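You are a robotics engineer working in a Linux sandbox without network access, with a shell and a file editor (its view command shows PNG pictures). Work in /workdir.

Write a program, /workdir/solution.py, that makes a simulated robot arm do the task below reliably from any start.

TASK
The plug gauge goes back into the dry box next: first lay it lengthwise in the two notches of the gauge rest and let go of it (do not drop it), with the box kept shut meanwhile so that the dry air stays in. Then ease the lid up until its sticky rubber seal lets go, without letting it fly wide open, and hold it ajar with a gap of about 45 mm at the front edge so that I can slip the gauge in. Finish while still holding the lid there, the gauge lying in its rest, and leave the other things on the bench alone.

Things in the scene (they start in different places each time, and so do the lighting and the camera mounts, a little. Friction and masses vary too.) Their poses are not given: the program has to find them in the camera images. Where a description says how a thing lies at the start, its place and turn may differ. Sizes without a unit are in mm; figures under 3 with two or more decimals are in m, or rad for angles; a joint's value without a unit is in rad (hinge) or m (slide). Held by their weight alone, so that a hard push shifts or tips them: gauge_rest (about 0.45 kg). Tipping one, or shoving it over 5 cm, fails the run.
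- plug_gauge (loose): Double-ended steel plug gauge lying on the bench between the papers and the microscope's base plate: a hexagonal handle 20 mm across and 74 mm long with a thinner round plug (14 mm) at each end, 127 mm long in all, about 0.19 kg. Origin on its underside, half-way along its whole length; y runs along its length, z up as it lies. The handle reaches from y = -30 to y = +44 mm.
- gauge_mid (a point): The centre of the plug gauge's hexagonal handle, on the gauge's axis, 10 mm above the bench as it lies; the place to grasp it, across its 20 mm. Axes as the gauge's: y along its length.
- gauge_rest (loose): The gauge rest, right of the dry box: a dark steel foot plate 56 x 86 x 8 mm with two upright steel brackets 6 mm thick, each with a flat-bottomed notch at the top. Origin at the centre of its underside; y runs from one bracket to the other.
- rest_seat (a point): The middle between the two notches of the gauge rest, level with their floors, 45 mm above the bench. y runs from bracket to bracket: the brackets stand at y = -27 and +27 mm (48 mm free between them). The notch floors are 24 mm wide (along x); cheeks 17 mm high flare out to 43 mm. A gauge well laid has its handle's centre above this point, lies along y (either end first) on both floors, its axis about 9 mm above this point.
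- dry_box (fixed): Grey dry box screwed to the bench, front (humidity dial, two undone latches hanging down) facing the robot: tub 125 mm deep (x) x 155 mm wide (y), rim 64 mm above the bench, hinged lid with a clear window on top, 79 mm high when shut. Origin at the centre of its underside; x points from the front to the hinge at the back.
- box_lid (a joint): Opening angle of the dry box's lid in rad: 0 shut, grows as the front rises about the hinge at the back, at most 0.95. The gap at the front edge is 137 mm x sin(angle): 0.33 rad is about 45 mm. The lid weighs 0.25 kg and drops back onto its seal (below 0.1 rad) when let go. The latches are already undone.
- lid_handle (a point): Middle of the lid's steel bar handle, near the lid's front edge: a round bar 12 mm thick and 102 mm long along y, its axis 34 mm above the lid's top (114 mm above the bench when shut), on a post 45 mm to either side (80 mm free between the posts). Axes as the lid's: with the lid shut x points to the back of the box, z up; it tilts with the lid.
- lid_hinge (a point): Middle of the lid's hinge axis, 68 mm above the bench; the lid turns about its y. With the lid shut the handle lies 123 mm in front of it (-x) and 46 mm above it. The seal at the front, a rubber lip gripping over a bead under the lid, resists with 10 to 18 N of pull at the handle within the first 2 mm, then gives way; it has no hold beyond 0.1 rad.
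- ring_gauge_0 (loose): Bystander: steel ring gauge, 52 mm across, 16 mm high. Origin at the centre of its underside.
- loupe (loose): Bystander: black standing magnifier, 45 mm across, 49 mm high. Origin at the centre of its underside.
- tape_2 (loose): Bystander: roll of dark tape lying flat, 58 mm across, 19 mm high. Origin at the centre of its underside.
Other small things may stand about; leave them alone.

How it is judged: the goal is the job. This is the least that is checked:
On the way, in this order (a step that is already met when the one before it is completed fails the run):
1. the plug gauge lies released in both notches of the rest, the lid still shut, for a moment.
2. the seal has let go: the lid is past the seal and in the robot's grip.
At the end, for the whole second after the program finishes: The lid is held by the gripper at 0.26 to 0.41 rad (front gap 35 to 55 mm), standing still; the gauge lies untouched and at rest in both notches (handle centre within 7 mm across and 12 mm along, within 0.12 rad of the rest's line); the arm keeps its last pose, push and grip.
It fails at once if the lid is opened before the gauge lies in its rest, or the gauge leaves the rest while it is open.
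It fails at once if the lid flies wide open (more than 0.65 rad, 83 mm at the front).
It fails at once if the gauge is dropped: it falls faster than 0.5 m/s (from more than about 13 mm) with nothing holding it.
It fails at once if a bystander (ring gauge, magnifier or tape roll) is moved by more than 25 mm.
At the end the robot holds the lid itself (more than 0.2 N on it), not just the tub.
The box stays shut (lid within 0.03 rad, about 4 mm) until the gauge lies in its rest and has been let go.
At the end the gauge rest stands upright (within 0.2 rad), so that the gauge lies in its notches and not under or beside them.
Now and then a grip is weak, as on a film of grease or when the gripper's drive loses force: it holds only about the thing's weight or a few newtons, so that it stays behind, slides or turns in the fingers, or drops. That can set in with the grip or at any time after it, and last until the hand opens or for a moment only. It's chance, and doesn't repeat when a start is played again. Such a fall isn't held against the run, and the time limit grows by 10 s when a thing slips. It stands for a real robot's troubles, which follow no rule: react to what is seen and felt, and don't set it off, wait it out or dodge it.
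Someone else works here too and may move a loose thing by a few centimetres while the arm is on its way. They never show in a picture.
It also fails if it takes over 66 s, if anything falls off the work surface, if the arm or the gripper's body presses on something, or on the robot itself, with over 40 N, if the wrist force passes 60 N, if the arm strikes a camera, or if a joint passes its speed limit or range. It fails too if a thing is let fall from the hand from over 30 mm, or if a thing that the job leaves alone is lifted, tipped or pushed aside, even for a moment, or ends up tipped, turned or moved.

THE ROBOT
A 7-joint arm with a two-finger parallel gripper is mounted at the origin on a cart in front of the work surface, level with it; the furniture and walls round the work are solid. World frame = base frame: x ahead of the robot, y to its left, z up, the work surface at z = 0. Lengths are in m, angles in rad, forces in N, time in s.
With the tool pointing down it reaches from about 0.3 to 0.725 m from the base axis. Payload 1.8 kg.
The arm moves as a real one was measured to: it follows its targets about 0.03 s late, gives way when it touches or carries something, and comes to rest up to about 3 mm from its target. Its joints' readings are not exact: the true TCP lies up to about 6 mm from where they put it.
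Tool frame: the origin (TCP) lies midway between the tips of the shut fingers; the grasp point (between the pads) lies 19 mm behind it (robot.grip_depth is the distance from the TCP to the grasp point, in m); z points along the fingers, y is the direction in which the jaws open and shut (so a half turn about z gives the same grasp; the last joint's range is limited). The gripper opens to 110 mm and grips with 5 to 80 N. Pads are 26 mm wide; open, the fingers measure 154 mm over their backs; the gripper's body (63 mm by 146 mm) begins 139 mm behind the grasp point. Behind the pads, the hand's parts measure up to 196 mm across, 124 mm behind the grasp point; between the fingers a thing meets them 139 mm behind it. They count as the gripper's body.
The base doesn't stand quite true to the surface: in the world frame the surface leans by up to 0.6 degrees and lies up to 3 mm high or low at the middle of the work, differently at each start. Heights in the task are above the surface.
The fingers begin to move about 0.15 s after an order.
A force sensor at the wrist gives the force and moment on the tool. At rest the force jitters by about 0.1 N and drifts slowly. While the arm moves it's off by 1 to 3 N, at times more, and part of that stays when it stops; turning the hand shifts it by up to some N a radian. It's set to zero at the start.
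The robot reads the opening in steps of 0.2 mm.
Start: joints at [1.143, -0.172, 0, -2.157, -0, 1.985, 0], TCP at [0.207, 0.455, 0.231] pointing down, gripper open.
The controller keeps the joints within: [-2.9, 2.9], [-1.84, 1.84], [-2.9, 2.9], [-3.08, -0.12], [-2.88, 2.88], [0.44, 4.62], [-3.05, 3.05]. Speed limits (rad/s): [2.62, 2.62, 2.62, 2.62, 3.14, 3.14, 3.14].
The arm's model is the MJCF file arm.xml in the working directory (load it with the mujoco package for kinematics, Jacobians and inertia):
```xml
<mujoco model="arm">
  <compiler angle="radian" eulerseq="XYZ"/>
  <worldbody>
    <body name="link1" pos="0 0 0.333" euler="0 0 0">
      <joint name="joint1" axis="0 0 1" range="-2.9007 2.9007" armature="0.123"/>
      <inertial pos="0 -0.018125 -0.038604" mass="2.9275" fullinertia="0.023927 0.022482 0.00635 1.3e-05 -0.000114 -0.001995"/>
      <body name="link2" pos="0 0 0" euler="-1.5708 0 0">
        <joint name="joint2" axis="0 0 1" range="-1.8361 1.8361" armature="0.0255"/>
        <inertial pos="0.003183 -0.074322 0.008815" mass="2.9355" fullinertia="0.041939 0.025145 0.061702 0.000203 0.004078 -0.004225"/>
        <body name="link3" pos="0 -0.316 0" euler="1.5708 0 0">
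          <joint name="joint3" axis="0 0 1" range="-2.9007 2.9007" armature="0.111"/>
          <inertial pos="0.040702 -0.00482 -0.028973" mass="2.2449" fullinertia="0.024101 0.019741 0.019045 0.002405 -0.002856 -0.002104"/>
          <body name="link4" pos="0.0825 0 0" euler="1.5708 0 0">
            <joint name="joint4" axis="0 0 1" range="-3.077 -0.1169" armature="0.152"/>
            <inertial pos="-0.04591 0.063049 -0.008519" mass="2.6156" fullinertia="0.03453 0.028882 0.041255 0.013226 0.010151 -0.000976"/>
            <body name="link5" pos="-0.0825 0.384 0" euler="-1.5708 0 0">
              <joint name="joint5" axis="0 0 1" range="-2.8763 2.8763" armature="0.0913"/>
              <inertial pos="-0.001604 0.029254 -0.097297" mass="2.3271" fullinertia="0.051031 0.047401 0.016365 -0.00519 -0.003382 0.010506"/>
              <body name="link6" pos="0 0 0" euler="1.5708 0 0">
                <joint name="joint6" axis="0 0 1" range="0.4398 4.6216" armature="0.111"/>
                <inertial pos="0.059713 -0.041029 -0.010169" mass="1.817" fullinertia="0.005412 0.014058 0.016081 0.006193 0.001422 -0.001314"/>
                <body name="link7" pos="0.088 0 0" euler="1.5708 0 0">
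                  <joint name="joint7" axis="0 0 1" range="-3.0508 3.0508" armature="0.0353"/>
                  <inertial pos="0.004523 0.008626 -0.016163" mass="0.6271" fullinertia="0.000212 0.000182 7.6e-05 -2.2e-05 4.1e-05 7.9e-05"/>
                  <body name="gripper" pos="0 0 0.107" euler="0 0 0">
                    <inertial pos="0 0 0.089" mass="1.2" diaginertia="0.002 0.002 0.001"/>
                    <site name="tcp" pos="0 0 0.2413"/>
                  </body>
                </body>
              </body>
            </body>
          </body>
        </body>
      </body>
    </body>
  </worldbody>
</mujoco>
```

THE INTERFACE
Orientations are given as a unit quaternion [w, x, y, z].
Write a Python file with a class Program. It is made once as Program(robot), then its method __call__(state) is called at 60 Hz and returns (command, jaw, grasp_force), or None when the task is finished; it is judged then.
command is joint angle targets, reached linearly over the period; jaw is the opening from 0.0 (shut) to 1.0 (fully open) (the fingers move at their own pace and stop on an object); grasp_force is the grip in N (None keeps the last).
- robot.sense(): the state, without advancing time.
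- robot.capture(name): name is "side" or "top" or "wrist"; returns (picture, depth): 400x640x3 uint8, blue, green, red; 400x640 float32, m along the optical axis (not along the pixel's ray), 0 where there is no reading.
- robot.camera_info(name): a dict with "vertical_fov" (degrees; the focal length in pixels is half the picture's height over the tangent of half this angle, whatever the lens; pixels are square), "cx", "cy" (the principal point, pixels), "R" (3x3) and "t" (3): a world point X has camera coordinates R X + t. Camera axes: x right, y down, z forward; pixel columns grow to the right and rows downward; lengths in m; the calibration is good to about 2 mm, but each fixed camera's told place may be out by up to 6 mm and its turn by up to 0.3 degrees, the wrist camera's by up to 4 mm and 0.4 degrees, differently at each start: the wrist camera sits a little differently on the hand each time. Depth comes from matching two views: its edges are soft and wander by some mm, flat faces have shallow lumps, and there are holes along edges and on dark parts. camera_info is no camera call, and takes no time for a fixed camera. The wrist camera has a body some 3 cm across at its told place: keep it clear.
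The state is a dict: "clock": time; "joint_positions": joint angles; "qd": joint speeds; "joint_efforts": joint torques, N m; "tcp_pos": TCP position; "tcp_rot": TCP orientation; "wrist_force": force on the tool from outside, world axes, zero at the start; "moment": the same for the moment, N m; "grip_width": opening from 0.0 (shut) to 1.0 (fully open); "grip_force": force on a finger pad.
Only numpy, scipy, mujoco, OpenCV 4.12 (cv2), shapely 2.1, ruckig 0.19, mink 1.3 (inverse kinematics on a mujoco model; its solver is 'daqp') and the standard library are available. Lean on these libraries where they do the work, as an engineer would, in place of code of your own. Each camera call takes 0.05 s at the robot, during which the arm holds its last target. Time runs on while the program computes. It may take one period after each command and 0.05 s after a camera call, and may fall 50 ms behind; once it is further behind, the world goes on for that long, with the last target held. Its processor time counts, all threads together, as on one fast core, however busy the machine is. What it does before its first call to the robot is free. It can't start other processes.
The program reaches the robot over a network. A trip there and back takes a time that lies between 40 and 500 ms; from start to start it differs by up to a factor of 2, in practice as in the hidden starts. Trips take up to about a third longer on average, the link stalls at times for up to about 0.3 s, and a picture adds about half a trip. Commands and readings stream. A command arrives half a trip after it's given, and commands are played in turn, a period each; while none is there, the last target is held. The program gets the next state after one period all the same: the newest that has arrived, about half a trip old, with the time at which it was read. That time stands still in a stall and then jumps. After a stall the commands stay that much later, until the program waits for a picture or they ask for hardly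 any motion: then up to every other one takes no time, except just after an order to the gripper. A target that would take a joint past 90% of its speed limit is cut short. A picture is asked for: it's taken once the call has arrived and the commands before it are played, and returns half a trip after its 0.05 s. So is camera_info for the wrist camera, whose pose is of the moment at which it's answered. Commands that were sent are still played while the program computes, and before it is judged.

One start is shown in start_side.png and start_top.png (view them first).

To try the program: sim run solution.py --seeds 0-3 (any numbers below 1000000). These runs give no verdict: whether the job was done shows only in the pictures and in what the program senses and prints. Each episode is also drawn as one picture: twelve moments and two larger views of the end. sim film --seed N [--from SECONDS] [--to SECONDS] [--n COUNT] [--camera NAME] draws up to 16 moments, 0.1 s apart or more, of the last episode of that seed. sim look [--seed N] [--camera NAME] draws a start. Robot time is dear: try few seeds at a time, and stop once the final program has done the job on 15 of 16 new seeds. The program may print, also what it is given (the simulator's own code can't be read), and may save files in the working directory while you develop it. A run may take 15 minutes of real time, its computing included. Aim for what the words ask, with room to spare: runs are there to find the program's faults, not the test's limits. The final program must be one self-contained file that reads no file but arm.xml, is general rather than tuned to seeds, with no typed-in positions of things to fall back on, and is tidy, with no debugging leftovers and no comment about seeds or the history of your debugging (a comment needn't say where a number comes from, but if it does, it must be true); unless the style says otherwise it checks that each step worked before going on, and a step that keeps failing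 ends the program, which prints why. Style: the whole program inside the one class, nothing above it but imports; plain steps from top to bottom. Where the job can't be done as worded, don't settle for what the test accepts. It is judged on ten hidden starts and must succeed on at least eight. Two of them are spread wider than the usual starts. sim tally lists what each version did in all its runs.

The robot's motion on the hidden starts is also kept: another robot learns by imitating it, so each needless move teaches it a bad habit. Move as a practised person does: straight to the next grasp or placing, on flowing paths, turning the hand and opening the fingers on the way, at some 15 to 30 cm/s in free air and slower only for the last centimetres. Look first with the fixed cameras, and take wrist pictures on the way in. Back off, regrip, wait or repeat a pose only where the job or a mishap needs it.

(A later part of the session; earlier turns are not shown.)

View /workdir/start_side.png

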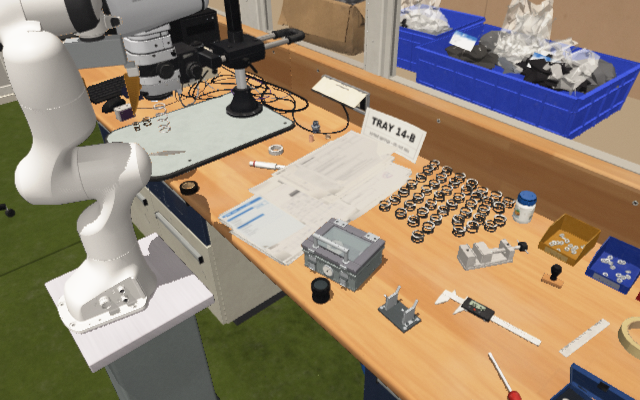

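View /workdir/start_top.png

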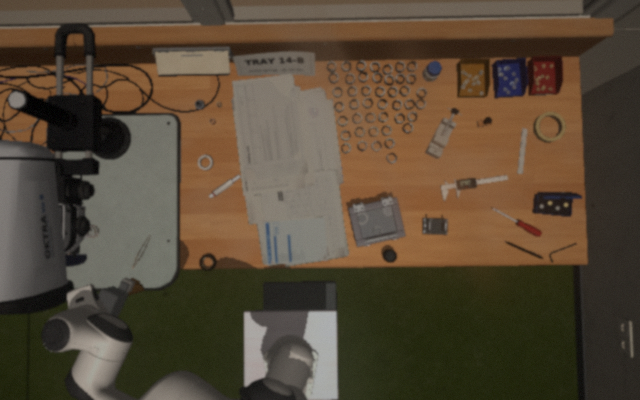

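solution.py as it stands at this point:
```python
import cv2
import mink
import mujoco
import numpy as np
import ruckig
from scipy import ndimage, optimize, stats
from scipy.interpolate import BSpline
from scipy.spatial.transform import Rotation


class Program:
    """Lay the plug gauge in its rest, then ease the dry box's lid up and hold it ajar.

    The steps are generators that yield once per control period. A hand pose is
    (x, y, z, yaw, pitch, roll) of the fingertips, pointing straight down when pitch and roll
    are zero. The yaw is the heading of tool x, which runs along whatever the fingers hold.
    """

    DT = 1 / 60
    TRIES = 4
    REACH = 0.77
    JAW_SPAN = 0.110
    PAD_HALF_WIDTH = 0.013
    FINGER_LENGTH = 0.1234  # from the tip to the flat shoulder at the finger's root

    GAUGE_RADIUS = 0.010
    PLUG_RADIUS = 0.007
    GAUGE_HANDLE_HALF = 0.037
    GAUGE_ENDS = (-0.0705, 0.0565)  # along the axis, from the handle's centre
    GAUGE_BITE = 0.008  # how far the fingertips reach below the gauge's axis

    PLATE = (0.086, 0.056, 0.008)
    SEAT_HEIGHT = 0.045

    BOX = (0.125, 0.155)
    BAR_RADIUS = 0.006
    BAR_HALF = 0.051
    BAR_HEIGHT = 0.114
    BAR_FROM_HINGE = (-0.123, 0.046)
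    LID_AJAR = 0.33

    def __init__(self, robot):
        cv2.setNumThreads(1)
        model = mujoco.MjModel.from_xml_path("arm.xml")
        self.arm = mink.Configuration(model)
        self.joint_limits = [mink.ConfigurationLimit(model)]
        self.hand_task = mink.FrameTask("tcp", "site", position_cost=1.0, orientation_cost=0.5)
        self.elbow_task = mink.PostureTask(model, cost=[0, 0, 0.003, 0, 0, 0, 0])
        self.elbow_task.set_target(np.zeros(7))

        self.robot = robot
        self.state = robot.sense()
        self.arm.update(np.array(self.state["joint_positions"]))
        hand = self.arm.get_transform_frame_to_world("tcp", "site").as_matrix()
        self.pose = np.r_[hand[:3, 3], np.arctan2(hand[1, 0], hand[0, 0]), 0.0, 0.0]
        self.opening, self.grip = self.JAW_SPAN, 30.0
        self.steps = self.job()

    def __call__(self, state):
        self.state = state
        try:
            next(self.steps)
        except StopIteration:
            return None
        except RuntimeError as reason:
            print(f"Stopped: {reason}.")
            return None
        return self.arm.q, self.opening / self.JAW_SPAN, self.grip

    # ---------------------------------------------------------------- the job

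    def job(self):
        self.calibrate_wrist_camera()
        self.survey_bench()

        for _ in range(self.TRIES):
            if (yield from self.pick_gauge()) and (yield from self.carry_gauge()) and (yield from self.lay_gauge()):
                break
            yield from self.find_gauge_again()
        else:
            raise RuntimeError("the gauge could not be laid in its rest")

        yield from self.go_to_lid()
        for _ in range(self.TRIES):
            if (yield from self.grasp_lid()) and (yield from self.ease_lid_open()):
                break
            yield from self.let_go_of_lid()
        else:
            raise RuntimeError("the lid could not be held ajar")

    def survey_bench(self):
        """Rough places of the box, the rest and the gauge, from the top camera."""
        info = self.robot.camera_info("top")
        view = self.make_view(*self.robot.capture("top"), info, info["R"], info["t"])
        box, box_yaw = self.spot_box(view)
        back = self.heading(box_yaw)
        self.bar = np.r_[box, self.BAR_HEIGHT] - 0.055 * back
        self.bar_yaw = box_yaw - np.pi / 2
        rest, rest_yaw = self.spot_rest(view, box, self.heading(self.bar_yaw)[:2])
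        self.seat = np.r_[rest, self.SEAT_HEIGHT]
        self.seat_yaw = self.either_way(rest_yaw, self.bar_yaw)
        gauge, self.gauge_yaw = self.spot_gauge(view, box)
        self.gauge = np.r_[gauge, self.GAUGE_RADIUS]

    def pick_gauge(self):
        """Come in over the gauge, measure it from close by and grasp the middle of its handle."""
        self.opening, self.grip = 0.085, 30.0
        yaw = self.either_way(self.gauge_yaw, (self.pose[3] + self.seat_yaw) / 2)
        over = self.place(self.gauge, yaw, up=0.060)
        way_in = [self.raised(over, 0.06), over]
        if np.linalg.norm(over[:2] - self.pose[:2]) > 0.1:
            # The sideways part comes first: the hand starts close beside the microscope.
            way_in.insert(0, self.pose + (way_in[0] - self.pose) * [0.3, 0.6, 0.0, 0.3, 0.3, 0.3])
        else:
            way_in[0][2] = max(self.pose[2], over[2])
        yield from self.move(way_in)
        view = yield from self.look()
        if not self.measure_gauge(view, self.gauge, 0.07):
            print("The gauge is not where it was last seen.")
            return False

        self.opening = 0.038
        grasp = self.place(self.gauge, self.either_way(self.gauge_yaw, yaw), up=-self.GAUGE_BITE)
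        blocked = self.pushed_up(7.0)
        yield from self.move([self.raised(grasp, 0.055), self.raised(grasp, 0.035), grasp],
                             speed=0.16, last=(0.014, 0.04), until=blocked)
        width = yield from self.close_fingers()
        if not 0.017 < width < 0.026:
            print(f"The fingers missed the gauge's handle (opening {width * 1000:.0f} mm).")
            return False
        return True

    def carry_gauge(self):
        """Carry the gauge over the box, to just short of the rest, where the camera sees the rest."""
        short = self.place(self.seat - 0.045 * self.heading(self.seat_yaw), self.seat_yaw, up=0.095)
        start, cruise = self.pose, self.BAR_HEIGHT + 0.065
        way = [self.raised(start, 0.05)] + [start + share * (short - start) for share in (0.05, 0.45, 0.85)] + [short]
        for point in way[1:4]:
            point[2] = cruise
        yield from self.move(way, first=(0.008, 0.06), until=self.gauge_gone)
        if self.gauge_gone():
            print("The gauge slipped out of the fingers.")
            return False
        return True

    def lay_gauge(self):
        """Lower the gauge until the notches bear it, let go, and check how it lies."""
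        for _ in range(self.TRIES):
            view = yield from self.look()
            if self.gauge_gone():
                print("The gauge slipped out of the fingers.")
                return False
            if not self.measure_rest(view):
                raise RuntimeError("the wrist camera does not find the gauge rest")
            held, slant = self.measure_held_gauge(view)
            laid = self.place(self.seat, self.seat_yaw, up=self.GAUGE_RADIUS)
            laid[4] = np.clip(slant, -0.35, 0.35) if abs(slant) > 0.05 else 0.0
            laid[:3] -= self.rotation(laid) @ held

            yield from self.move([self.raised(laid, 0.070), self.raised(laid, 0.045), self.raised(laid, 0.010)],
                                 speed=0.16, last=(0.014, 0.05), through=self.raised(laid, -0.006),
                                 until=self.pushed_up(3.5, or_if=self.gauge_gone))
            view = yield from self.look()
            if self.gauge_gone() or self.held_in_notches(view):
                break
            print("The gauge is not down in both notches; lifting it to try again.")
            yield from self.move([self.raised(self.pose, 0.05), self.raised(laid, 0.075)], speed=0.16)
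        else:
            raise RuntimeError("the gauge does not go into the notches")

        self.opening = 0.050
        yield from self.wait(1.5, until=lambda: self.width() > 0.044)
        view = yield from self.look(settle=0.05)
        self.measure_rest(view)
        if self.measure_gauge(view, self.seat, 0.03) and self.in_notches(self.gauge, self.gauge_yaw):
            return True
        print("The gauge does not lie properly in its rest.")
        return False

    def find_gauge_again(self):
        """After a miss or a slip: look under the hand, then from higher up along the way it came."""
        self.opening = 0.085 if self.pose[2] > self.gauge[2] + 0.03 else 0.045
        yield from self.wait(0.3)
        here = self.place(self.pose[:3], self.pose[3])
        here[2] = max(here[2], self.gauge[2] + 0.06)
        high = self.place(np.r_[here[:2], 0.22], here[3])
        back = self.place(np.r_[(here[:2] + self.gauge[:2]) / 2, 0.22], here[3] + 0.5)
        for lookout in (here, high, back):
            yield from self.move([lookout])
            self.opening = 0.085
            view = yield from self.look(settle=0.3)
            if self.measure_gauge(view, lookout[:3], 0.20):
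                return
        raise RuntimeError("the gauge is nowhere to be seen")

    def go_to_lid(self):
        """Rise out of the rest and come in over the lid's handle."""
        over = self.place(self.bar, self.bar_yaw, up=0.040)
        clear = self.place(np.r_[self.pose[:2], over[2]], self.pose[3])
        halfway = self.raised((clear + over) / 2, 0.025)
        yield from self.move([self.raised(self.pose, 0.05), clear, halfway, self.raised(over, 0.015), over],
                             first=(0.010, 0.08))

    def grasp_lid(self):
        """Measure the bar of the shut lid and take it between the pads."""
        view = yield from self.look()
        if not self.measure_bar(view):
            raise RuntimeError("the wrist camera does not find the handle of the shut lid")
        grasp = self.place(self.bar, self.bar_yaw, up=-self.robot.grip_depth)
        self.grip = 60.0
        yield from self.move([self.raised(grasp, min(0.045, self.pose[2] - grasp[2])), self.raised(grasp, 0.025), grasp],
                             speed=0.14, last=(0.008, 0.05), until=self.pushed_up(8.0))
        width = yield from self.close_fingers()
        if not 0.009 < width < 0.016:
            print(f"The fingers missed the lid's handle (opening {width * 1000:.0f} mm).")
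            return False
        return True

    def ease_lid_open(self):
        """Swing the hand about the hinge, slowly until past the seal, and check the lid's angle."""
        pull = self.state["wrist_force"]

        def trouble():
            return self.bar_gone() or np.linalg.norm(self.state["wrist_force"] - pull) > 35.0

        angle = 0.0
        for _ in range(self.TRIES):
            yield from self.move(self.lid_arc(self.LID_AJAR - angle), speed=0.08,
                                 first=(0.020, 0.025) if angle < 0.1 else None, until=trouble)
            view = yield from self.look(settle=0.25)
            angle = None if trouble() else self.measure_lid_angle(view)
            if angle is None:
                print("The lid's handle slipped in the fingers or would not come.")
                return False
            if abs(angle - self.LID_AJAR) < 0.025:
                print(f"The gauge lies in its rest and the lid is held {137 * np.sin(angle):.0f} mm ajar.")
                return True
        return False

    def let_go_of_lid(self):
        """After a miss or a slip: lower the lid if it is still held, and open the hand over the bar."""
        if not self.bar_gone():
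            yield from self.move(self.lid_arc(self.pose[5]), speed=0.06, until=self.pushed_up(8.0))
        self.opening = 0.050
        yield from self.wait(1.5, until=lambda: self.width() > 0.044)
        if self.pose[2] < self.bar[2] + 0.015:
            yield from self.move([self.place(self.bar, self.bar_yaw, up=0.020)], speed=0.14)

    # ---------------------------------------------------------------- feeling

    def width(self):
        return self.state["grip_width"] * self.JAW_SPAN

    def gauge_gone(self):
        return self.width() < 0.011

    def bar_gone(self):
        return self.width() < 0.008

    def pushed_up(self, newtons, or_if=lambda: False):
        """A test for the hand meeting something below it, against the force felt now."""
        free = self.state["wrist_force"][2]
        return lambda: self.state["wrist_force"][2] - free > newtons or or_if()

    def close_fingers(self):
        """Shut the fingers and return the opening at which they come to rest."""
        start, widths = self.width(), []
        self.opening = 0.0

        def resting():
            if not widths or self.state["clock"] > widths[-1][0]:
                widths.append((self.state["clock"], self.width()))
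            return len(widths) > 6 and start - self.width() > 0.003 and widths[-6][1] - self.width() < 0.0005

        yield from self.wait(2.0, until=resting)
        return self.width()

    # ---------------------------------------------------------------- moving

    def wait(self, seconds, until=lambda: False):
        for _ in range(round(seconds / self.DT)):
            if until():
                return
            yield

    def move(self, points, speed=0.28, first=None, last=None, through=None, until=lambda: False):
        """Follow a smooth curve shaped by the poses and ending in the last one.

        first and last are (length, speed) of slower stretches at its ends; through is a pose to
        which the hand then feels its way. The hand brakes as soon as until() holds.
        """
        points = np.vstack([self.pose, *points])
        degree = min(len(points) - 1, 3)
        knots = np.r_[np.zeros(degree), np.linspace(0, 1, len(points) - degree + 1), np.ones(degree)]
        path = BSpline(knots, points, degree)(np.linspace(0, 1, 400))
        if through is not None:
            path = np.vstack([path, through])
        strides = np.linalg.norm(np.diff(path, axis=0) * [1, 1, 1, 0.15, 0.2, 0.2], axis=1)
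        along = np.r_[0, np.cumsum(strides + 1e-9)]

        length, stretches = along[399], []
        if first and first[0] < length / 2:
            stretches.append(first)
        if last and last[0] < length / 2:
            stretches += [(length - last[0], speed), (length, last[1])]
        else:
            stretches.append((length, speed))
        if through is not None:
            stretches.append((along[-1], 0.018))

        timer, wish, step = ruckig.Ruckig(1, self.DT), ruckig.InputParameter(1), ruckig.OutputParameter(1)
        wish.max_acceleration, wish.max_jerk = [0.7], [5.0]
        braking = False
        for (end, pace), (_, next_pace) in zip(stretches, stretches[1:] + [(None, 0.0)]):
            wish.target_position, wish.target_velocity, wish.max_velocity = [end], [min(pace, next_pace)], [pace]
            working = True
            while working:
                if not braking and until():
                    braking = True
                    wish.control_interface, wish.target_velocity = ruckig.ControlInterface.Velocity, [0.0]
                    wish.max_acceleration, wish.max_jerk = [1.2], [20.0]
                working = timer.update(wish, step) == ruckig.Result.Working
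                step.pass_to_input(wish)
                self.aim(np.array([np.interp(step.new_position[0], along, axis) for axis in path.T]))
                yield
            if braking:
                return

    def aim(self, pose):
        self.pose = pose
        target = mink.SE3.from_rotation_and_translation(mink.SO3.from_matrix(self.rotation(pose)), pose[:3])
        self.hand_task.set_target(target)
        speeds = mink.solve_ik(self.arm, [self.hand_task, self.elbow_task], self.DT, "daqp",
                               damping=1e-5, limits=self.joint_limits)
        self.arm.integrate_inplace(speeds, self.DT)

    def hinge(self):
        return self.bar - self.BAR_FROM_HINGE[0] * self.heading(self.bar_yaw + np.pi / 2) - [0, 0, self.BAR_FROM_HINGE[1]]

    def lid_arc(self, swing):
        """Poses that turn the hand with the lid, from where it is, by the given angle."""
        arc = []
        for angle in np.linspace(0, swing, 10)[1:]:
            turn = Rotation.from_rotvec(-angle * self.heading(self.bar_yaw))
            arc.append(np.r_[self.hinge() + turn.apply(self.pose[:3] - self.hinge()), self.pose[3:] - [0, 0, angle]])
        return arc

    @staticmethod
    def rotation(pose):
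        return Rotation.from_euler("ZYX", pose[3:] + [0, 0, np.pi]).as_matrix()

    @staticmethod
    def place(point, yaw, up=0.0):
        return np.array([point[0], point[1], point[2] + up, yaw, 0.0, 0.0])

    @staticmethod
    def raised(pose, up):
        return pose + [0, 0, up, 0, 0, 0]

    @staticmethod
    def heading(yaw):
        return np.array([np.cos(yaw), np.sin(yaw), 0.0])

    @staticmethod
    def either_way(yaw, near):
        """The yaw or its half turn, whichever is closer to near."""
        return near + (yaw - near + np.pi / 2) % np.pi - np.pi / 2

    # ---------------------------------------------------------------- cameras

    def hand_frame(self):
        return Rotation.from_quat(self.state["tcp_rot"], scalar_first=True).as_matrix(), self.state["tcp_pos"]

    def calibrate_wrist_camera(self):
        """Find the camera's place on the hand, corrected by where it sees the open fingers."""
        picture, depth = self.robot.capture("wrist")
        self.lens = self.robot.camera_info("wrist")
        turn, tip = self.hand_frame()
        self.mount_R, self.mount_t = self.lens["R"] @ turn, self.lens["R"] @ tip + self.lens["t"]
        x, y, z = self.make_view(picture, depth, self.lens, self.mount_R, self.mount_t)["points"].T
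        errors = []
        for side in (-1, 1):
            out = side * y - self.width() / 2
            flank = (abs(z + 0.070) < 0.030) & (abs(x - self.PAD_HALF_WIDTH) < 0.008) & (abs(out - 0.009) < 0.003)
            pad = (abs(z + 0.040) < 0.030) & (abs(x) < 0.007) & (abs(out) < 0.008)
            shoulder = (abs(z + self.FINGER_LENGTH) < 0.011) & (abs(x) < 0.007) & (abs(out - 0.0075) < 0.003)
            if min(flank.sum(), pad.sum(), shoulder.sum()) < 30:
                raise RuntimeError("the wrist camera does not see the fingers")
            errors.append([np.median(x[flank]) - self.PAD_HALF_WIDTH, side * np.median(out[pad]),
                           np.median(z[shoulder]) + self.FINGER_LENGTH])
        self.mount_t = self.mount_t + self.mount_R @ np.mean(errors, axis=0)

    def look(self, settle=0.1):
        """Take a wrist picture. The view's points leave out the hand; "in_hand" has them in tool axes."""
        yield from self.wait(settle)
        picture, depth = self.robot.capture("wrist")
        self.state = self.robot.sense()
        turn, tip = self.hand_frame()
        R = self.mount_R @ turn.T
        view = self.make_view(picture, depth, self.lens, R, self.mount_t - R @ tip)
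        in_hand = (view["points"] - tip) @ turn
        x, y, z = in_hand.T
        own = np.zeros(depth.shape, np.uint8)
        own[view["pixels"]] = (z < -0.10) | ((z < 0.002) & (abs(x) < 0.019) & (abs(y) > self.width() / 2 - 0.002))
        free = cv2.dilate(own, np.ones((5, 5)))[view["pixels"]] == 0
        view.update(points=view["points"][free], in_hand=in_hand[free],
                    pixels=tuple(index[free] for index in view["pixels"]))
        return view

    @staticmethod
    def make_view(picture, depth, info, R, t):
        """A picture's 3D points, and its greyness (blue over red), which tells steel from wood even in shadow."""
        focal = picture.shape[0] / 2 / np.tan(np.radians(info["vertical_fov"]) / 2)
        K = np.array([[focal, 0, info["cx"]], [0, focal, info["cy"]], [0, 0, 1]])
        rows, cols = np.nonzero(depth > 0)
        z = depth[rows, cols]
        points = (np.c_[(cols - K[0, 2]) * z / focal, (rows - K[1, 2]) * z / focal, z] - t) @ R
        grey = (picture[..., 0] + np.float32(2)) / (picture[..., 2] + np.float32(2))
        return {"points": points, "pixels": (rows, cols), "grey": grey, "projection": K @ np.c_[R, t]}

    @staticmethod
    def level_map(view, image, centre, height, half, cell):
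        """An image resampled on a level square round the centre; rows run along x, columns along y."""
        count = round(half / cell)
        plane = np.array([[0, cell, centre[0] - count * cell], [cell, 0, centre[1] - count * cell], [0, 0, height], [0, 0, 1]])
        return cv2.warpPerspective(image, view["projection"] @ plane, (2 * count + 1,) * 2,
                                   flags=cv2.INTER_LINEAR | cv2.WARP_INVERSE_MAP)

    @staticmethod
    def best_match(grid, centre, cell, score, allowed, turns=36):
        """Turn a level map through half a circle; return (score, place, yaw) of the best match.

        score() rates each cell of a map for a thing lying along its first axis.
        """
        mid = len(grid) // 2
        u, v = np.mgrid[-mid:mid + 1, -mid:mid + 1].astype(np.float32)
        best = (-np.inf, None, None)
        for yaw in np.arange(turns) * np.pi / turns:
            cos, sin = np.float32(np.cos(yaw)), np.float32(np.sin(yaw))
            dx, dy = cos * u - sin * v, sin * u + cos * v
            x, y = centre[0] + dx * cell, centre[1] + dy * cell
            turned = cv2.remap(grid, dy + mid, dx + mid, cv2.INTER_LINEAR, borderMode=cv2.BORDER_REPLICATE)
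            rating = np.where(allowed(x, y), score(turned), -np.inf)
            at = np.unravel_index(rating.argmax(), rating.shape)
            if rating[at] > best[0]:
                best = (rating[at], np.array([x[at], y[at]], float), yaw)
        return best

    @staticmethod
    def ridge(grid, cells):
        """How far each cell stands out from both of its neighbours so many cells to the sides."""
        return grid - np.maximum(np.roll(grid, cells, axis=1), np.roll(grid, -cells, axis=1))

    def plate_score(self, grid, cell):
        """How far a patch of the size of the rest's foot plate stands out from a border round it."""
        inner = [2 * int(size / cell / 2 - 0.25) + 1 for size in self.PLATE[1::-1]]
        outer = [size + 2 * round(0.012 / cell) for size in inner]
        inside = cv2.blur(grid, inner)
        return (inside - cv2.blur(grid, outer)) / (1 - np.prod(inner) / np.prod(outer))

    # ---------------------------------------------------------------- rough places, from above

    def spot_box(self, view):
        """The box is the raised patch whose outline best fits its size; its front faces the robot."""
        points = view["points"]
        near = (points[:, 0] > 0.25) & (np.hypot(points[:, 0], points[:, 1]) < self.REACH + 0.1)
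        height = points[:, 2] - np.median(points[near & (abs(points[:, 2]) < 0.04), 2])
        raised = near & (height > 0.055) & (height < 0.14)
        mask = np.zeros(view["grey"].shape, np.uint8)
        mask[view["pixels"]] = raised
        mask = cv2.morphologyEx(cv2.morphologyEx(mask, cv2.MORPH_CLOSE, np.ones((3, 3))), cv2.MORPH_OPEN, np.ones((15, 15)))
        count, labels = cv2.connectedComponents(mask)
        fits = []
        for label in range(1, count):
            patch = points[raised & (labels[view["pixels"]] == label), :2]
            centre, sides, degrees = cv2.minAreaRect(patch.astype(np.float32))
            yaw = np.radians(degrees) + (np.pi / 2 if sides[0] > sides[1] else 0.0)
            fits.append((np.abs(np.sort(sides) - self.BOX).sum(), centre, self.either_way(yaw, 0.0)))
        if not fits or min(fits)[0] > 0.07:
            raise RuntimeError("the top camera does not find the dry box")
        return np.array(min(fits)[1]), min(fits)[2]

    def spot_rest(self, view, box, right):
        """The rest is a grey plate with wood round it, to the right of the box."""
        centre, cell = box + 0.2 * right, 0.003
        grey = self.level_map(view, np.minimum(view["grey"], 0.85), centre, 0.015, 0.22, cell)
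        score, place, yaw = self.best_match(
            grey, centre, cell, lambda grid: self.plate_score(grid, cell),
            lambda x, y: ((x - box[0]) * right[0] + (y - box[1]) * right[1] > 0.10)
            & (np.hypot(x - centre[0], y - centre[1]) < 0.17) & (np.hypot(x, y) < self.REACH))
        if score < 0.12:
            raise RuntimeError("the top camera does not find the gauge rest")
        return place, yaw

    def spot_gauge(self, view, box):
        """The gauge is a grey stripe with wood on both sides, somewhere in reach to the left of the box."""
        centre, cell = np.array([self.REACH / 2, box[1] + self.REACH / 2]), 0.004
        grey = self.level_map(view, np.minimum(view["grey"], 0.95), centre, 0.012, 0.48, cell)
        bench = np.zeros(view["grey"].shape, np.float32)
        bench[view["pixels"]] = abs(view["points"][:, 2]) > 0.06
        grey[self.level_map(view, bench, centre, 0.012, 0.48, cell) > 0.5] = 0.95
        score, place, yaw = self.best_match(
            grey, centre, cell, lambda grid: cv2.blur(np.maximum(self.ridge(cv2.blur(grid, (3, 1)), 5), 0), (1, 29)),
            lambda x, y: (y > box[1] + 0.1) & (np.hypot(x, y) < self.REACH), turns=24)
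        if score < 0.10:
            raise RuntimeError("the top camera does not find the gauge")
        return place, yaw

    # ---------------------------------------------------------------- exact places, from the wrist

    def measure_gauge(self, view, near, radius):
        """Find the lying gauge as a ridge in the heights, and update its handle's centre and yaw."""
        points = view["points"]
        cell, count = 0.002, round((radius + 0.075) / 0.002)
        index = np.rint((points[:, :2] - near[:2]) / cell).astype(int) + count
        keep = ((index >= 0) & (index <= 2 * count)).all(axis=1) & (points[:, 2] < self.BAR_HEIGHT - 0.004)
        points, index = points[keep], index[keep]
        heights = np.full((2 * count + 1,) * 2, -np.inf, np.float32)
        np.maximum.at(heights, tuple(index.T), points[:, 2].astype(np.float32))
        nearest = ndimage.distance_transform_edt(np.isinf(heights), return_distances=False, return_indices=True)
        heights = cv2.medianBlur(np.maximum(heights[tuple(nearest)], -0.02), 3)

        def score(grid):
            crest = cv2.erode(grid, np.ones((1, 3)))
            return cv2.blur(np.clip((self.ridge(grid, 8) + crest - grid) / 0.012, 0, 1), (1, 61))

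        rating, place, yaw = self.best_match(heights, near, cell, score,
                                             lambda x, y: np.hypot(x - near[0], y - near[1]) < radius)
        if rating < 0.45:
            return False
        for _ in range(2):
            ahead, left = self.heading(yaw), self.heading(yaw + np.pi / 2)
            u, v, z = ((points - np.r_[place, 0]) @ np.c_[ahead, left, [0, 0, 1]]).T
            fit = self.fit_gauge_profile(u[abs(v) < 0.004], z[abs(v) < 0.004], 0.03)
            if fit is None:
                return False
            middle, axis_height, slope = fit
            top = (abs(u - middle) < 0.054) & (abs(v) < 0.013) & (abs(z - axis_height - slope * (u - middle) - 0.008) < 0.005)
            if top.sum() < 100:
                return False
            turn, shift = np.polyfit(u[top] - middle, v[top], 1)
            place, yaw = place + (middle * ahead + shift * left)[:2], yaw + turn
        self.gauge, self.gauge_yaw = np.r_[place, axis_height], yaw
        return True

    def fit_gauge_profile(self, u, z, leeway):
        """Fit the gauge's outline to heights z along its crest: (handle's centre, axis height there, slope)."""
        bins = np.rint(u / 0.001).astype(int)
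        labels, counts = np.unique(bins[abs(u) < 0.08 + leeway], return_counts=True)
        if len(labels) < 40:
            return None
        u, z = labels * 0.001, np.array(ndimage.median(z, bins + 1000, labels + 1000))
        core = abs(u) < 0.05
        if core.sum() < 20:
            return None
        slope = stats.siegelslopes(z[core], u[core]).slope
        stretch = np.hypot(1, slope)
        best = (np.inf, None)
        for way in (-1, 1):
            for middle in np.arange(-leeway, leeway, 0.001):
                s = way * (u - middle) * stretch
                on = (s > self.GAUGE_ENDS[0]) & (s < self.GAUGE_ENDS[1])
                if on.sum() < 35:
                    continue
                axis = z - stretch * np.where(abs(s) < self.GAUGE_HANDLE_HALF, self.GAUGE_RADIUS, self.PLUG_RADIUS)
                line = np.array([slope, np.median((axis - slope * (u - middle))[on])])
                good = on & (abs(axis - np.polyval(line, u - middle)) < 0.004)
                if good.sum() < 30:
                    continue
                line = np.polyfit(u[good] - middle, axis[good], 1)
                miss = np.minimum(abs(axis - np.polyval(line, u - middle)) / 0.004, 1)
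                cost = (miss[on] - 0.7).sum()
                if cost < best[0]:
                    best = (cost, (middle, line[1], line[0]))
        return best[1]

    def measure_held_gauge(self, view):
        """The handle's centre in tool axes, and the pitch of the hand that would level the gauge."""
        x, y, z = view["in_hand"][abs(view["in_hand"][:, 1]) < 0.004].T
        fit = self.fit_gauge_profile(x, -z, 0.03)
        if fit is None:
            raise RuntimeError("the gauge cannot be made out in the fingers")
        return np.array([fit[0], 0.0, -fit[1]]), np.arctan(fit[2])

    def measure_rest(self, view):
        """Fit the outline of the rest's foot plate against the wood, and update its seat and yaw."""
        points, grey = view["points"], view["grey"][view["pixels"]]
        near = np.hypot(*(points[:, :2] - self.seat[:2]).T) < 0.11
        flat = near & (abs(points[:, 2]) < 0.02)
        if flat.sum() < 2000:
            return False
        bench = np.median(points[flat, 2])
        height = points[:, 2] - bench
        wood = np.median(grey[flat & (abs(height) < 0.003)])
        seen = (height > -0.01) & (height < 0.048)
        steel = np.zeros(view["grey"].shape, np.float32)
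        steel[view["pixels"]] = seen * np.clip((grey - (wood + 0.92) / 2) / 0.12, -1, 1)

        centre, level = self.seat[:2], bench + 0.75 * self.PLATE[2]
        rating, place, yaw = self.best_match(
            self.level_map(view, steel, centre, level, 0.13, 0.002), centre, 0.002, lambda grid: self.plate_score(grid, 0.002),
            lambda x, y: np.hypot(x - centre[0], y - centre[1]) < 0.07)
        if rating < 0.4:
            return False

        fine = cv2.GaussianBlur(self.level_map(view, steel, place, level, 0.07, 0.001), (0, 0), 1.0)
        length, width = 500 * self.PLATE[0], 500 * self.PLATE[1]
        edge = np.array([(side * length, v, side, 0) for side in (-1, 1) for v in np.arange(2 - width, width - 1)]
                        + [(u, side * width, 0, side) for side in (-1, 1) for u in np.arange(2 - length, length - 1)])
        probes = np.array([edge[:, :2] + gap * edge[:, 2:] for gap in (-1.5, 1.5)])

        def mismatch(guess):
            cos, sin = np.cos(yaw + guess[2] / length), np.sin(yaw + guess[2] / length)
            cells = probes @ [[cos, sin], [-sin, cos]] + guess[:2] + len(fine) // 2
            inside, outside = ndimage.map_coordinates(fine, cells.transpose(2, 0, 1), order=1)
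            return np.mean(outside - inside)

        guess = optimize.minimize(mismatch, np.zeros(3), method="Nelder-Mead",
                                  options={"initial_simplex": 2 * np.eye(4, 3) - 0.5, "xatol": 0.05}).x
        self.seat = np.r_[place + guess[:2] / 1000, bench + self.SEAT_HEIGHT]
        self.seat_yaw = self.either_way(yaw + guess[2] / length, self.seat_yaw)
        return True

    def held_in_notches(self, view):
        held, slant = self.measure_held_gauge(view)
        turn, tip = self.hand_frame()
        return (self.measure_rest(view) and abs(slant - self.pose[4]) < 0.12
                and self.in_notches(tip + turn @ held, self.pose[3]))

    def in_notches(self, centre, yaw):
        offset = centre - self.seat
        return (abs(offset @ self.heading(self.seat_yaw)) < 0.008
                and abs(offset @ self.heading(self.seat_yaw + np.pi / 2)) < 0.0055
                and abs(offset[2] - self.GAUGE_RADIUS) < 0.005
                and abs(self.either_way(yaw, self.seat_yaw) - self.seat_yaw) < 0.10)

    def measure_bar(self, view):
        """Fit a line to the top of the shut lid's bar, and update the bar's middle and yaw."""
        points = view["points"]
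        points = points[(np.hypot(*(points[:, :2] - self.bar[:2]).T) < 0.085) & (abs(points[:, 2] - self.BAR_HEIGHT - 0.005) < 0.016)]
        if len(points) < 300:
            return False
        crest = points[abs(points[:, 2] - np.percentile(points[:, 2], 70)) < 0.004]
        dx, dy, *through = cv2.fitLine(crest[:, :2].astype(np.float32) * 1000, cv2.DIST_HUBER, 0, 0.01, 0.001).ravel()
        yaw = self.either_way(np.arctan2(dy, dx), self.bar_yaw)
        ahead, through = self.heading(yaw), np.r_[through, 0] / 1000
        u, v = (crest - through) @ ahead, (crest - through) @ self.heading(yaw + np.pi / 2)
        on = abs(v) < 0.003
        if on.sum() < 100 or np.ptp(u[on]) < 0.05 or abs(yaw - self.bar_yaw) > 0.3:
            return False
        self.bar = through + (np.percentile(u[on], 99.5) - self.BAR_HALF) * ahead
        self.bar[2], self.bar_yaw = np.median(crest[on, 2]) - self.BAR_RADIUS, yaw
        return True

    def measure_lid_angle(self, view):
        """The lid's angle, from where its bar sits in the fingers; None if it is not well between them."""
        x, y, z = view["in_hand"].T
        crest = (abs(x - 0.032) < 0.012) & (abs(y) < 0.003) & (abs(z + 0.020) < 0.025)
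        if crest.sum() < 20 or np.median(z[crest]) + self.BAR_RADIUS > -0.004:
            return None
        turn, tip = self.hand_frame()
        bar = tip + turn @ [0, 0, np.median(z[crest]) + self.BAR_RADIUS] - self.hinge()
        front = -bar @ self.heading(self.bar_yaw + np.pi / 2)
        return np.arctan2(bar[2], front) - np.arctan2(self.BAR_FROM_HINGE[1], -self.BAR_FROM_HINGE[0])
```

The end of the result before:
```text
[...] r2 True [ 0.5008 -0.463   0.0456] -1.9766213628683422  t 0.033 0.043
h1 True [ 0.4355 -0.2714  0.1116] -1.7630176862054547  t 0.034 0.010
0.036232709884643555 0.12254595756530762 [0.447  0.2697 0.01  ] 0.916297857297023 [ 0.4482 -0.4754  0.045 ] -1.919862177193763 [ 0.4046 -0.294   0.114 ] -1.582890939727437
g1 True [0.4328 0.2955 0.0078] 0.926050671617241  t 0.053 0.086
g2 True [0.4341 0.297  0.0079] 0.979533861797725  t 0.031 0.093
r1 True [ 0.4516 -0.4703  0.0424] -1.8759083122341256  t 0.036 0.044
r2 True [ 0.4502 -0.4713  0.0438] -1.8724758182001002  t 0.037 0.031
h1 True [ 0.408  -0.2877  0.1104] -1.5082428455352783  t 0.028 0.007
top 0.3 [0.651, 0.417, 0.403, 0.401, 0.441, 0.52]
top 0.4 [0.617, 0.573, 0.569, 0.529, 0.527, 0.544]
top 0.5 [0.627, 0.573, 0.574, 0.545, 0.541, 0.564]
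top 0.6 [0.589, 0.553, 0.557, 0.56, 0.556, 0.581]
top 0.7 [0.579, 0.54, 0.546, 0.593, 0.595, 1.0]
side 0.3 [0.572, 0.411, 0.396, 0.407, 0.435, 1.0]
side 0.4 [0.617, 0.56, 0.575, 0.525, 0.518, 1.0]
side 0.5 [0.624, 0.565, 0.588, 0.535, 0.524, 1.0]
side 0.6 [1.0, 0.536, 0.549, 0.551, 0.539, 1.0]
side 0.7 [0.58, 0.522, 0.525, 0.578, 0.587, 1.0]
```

```bash
cd /workdir; python - <<'E'
s=open('solution.py').read()
a=s.index('    def spot_box');b=s.index('    def spot_rest')
s=s[:a]+'''    def spot_box(self, view):
        """The box is a raised patch of its size within reach; its front faces the robot."""
        points = view["points"]
        near = (np.hypot(points[:, 0], points[:, 1]) < self.REACH) & (abs(points[:, 2]) < 0.04)
        height = points[:, 2] - np.median(points[near, 2])
        raised = np.full(view["grey"].shape, 0.5, np.float32)
        raised[view["pixels"]] = (height > 0.05) & (height < 0.14)
        centre, cell = np.array([self.REACH / 2, 0.0]), 0.006
        grid = self.level_map(view, raised, centre, self.BOX[2], self.REACH, cell)
        centre = centre + cell * (np.unravel_index(cv2.blur(grid, (21, 21)).argmax(), grid.shape) - np.array(len(grid) // 2))
        score, place, yaw = self.best_match(
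            self.level_map(view, raised, centre, self.BOX[2], 0.16, 0.003), centre, 0.003,
            lambda grid: self.patch_score(grid, self.BOX, 0.003), lambda x, y: np.hypot(x - centre[0], y - centre[1]) < 0.06, turns=60)
        if score < 0.5:
            raise RuntimeError("the top camera does not find the dry box")
        return place, self.either_way(yaw, 0.0)

'''+s[b:]
s=s.replace('BOX = (0.125, 0.155)','BOX = (0.125, 0.155, 0.079)')
s=s.replace('''    def plate_score(self, grid, cell):
        """How far a patch of the size of the rest's foot plate stands out from a border round it."""
        inner = [2 * int(size / cell / 2 - 0.25) + 1 for size in self.PLATE[1::-1]]
        outer = [size + 2 * round(0.012 / cell) for size in inner]''','''    @staticmethod
    def patch_score(grid, size, cell):
        """How far a rectangle of the given size stands out from a border round it."""
        inner = [2 * int(side / cell / 2) + 1 for side in size[1::-1]]
        outer = [side + 2 * round(0.012 / cell) for side in inner]''')
s=s.replace('self.plate_score(grid, cell)','self.patch_score(grid, self.PLATE, cell)').replace('self.plate_score(grid, 0.002)','self.patch_score(grid, self.PLATE, 0.002)')
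open('solution.py','w').write(s)
E
OMP_NUM_THREADS=1 python t2.py | grep -v "^[grts]"
cat > wrap.py <<'E'


import pickle, os, time
np.set_printoptions(precision=4, suppress=True, linewidth=170)
Base = Program
class Rec:
    def __init__(s, r): s.r = r; s.grip_depth = r.grip_depth; s.caps = []
    def sense(s): return s.r.sense()
    def camera_info(s, n):
        c = s.r.camera_info(n); s.caps.append(('info', n, c)); return c
    def capture(s, n):
        c = s.r.capture(n); s.caps.append(('cap', n, c, s.r.sense())); return c
class Program(Base):
    def __init__(s, r):
        s.log = []; super().__init__(Rec(r))
    def __call__(s, st):
        try: out = super().__call__(st)
        except Exception:
            import traceback; traceback.print_exc(); print(traceback.format_exc()); out = None
        s.log.append(np.r_[st['clock'], s.pose, st['tcp_pos'], st['wrist_force'], st['grip_width'] * .11, st['grip_force'], s.arm.q])
        if out is None:
            fn = 'data/r%d.pkl' % os.getpid(); print(fn)
            pickle.dump(dict(log=np.array(s.log), caps=s.robot.caps), open(fn, 'wb'))
        return out
def tr(name, show):
    f = getattr(Base, name)
    def g(s, *a):
        r = f(s, *a); print('%.2f' % s.state['clock'], name, r, *show(s)); return r
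    setattr(Program, name, g)
tr('survey_bench', lambda s: (s.gauge, round(s.gauge_yaw, 2), s.seat, round(s.seat_yaw, 2), s.bar, round(s.bar_yaw, 2)))
tr('measure_gauge', lambda s: (s.gauge, round(s.gauge_yaw, 3)))
tr('measure_rest', lambda s: (s.seat, round(s.seat_yaw, 3)))
tr('measure_held_gauge', lambda s: ('w %.1f' % (s.width() * 1000), s.state['wrist_force'].round(1)))
tr('measure_bar', lambda s: (s.bar, round(s.bar_yaw, 3)))
tr('measure_lid_angle', lambda s: ('w %.1f' % (s.width() * 1000), s.state['wrist_force'].round(1)))
def _in(s, c, y):
    r = Base.in_notches(s, c, y); o = c - s.seat
    print('   in_notches', r, (1000 * np.array([o @ s.heading(s.seat_yaw), o @ s.heading(s.seat_yaw + np.pi / 2), o[2]])).round(1), round(s.either_way(y, s.seat_yaw) - s.seat_yaw, 3)); return r
Program.in_notches = _in
E
cat solution.py wrap.py > dev.py; sim run dev.py --seeds 0-2
```

```text
0.03256702423095703 0.14584636688232422 [0.5304 0.2254 0.01  ] 1.9634954084936205 [ 0.4001 -0.4596  0.045 ] -1.6580627893946127 [ 0.3731 -0.2513  0.114 ] -1.3089969389957472
h1 True [ 0.3823 -0.2575  0.116 ] -1.3230900764465332  t 0.031 0.010
0.03004908561706543 0.14273619651794434 [0.577  0.3162 0.01  ] 0.0 [ 0.5016 -0.4602  0.045 ] -2.0071286397934784 [ 0.4374 -0.2653  0.114 ] -1.7802358370342155
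h1 True [ 0.4355 -0.2714  0.1116] -1.7630176862054547  t 0.035 0.010
0.03018641471862793 0.1480865478515625 [0.4494 0.2708 0.01  ] 0.916297857297023 [ 0.4466 -0.4766  0.045 ] -1.9198621771937627 [ 0.4056 -0.3024  0.114 ] -1.4660765716752369
h1 True [ 0.408  -0.2877  0.1104] -1.5082423686981201  t 0.030 0.010
seed 0: ran (22.74 s, 0.59 s of it while the program computed)
  peaks (forces smoothed over 0.04 s; joint_speed as a share of its limit): {'wrist_N': 6.49, 'joint_speed': 0.25}
  printed:
    0.00 survey_bench None [0.5073 0.2102 0.01  ] 3.01 [ 0.4545 -0.5465  0.045 ] -1.31 [ 0.3932 -0.3599  0.114 ] -1.73
    2.99 measure_gauge True [0.5085 0.2117 0.0129] 3.005
    8.50 measure_rest True [ 0.4566 -0.5477  0.0462] -1.344
    8.50 measure_held_gauge (array([ 0.    ,  0.    , -0.0077]), np.float64(0.003582717720268556)) w 18.7 [ 0.2 -0.8 -2.1]
    10.81 measure_held_gauge (array([ 0.    ,  0.    , -0.0078]), np.float64(0.0032956701040512647)) w 18.7 [-0.4 -0.1  4. ]
    10.81 measure_rest True [ 0.4582 -0.5551  0.0461] -1.34
       in_notches False [-8.4 -0.3  8.3] -0.004
    The gauge is not down in both notches; lifting it to try again.
    11.99 measure_rest True [ 0.4564 -0.5483  0.0457] -1.349
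    11.99 measure_held_gauge (array([-0.001 ,  0.    , -0.0077]), np.float64(0.003998505813659252)) w 18.7 [ 0.3 -0.8 -2.3]
    13.98 measure_held_gauge (array([ 0.    ,  0.    , -0.0078]), np.float64(0.001657812740653802)) w 18.7 [-0.1 -0.6  2. ]
    13.98 measure_rest True [ 0.4585 -0.557   0.0462] -1.34
       in_notches False [-8.6 -0.6  8.3] -0.009
    The gauge is not down in both notches; lifting it to try again.
    15.17 measure_rest True [ 0.4564 -0.5484  0.0458] -1.348
    15.17 measure_held_gauge (array([ 0.    ,  0.    , -0.0077]), np.float64(0.0003601056962121452)) w 18.7 [-0.1 -0.8 -2.1]
    17.23 measure_held_gauge (array([-0.001 ,  0.    , -0.0078]), np.float64(0.003423507520817003)) w 18.7 [-0.4 -0.6  3.6]
    17.23 measure_rest True [ 0.4583 -0.5559  0.0462] -1.345
       in_notches False [-9.4 -0.7  8.3] -0.003
    The gauge is not down in both notches; lifting it to try again.
    18.43 measure_rest True [ 0.4565 -0.5484  0.0459] -1.349
    18.43 measure_held_gauge (array([ 0.    ,  0.    , -0.0077]), np.float64(0.003145102908956757)) w 18.7 [ 0.  -0.8 -1.9]
    20.44 measure_held_gauge (array([ 0.    ,  0.    , -0.0078]), np.float64(0.003058015530763884)) w 18.7 [-0.  -0.2  2.3]
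    20.44 measure_rest True [ 0.4583 -0.556   0.0462] -1.342
       in_notches False [-8.5 -0.5  8.3] -0.007
    The gauge is not down in both notches; lifting it to try again.
    Stopped: the gauge does not go into the notches.
    data/r1591.pkl
seed 1: ran (30.92 s, 0.65 s of it while the program computed)
  peaks (forces smoothed over 0.04 s; joint_speed as a share of its limit): {'wrist_N': 5.0, 'joint_speed': 0.32}
  printed:
    0.00 survey_bench None [0.5304 0.2236 0.01  ] 1.96 [ 0.3998 -0.459   0.045 ] -1.66 [ 0.3698 -0.2504  0.114 ] -1.36
    3.14 measure_gauge True [0.5315 0.2251 0.0093] 1.961
    8.38 measure_rest True [ 0.4079 -0.47    0.048 ] -1.642
    8.38 measure_held_gauge (array([ 0.    ,  0.    , -0.0076]), np.float64(-0.009345898431797572)) w 18.7 [-0.5  0.6 -2.1]
    10.66 measure_held_gauge (array([ 0.001 ,  0.    , -0.0076]), np.float64(-0.003430004876699912)) w 18.7 [-0.8  1.3  2.2]
    10.66 measure_rest True [ 0.406  -0.4979  0.0475] -1.642
       in_notches False [-27.5  -0.7   7.9] -0.0
    The gauge is not down in both notches; lifting it to try again.
    11.79 measure_rest True [ 0.4077 -0.47    0.0477] -1.648
    11.79 measure_held_gauge (array([ 0.    ,  0.    , -0.0076]), np.float64(-0.0065428125380601245)) w 18.7 [-0.5  0.4 -2.7]
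    13.79 measure_held_gauge (array([ 0.    ,  0.    , -0.0077]), np.float64(-0.0030006349600032864)) w 18.7 [-0.5  1.2  1.5]
    13.79 measure_rest True [ 0.406  -0.4984  0.0476] -1.639
       in_notches False [-28.7  -1.1   7.9] -0.008
    The gauge is not down in both notches; lifting it to try again.
    14.93 measure_rest True [ 0.4076 -0.4703  0.0477] -1.646
    14.93 measure_held_gauge (array([ 0.001 ,  0.    , -0.0076]), np.float64(-0.005610196092065222)) w 18.7 [-0.7  0.8 -2.4]
    17.01 measure_held_gauge (array([ 0.001 ,  0.    , -0.0076]), np.float64(-0.0019154922652261195)) w 18.7 [-1.1  1.3  3.8]
    17.01 measure_rest True [ 0.408  -0.4696  0.0475] -1.641
       in_notches True [ 0.5 -1.2  7.9] -0.005
    17.55 measure_rest True [ 0.408  -0.4699  0.0477] -1.635
    17.55 measure_gauge True [ 0.4062 -0.4697  0.0554] 1.496
       in_notches True [-0.  -1.8  7.7] -0.011
    19.69 measure_bar True [ 0.3819 -0.2568  0.1154] -1.328
    The fingers missed the lid's handle (opening 8 mm).
    22.27 measure_bar True [ 0.3818 -0.2567  0.1148] -1.334
    The fingers missed the lid's handle (opening 8 mm).
    24.72 measure_bar True [ 0.3817 -0.2568  0.1149] -1.329
    The fingers missed the lid's handle (opening 8 mm).
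    27.23 measure_bar True [ 0.3823 -0.2569  0.1157] -1.329
    The fingers missed the lid's handle (opening 8 mm).
    Stopped: the lid could not be held ajar.
    data/r1594.pkl
seed 2: ran (22.81 s, 0.48 s of it while the program computed)
  peaks (forces smoothed over 0.04 s; joint_speed as a share of its limit): {'wrist_N': 6.1, 'joint_speed': 0.24}; upsets: ['plug_gauge was moved 19 mm at 1.8 s']
  printed:
    0.00 survey_bench None [0.581  0.3176 0.01  ] 0.0 [ 0.5032 -0.4601  0.045 ] -2.01 [ 0.4363 -0.2639  0.114 ] -1.78
    2.80 measure_gauge True [0.597  0.3066 0.0123] 0.014
    8.44 measure_rest True [ 0.5002 -0.4624  0.0442] -1.982
    8.44 measure_held_gauge (array([ 0.001 ,  0.    , -0.0078]), np.float64(0.002946421065640053)) w 18.7 [-0.1 -0.1 -1.7]
    10.85 measure_held_gauge (array([-0.001 ,  0.    , -0.0078]), np.float64(-0.003603058569329482)) w 18.7 [-0.9  0.7  5. ]
    10.85 measure_rest True [ 0.4977 -0.4682  0.0435] -1.975
       in_notches False [-8.8 -0.4  8. ] -0.006
    The gauge is not down in both notches; lifting it to try again.
    12.02 measure_rest True [ 0.4999 -0.4625  0.0435] -1.98
    12.02 measure_held_gauge (array([-0.001 ,  0.    , -0.0077]), np.float64(-0.003354471161117431)) w 18.7 [-0.2  0.1 -2.1]
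    13.96 measure_held_gauge (array([-0.002 ,  0.    , -0.0079]), np.float64(0.0005453626915463459)) w 18.7 [-0.4  0.8  2. ]
    13.96 measure_rest True [ 0.4971 -0.47    0.0435] -1.981
       in_notches False [-9.5 -0.7  8.1] 0.001
    The gauge is not down in both notches; lifting it to try again.
    15.09 measure_rest True [ 0.4999 -0.4628  0.0435] -1.985
    15.09 measure_held_gauge (array([ 0.    ,  0.    , -0.0077]), np.float64(-0.004660866295578452)) w 18.7 [-0.6  0.2 -2. ]
    17.12 measure_held_gauge (array([-0.001 ,  0.    , -0.0078]), np.float64(-0.0045165345898222)) w 18.7 [-0.6  0.3  1.5]
    17.12 measure_rest True [ 0.4972 -0.4699  0.0435] -1.986
       in_notches False [-8.7 -0.8  8. ] 0.002
    The gauge is not down in both notches; lifting it to try again.
    18.27 measure_rest True [ 0.5001 -0.4625  0.0435] -1.988
    18.27 measure_held_gauge (array([ 0.    ,  0.    , -0.0078]), np.float64(-0.001034878714559535)) w 18.7 [-0.1  0.3 -1.8]
    20.50 measure_held_gauge (array([-0.002 ,  0.    , -0.0079]), np.float64(-0.0004213016966720859)) w 18.7 [-1.2  1.   5.9]
    20.50 measure_rest True [ 0.4972 -0.4696  0.0435] -1.984
       in_notches False [-9.7 -0.7  8. ] -0.004
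    The gauge is not down in both notches; lifting it to try again.
    Stopped: the gauge does not go into the notches.
    data/r1595.pkl
seed 0 drawn, picture: /workdir/pics/film_15_0.png
seed 1 drawn, picture: /workdir/pics/film_15_1.png
seed 2 drawn, picture: /workdir/pics/film_15_2.png
3 run
```

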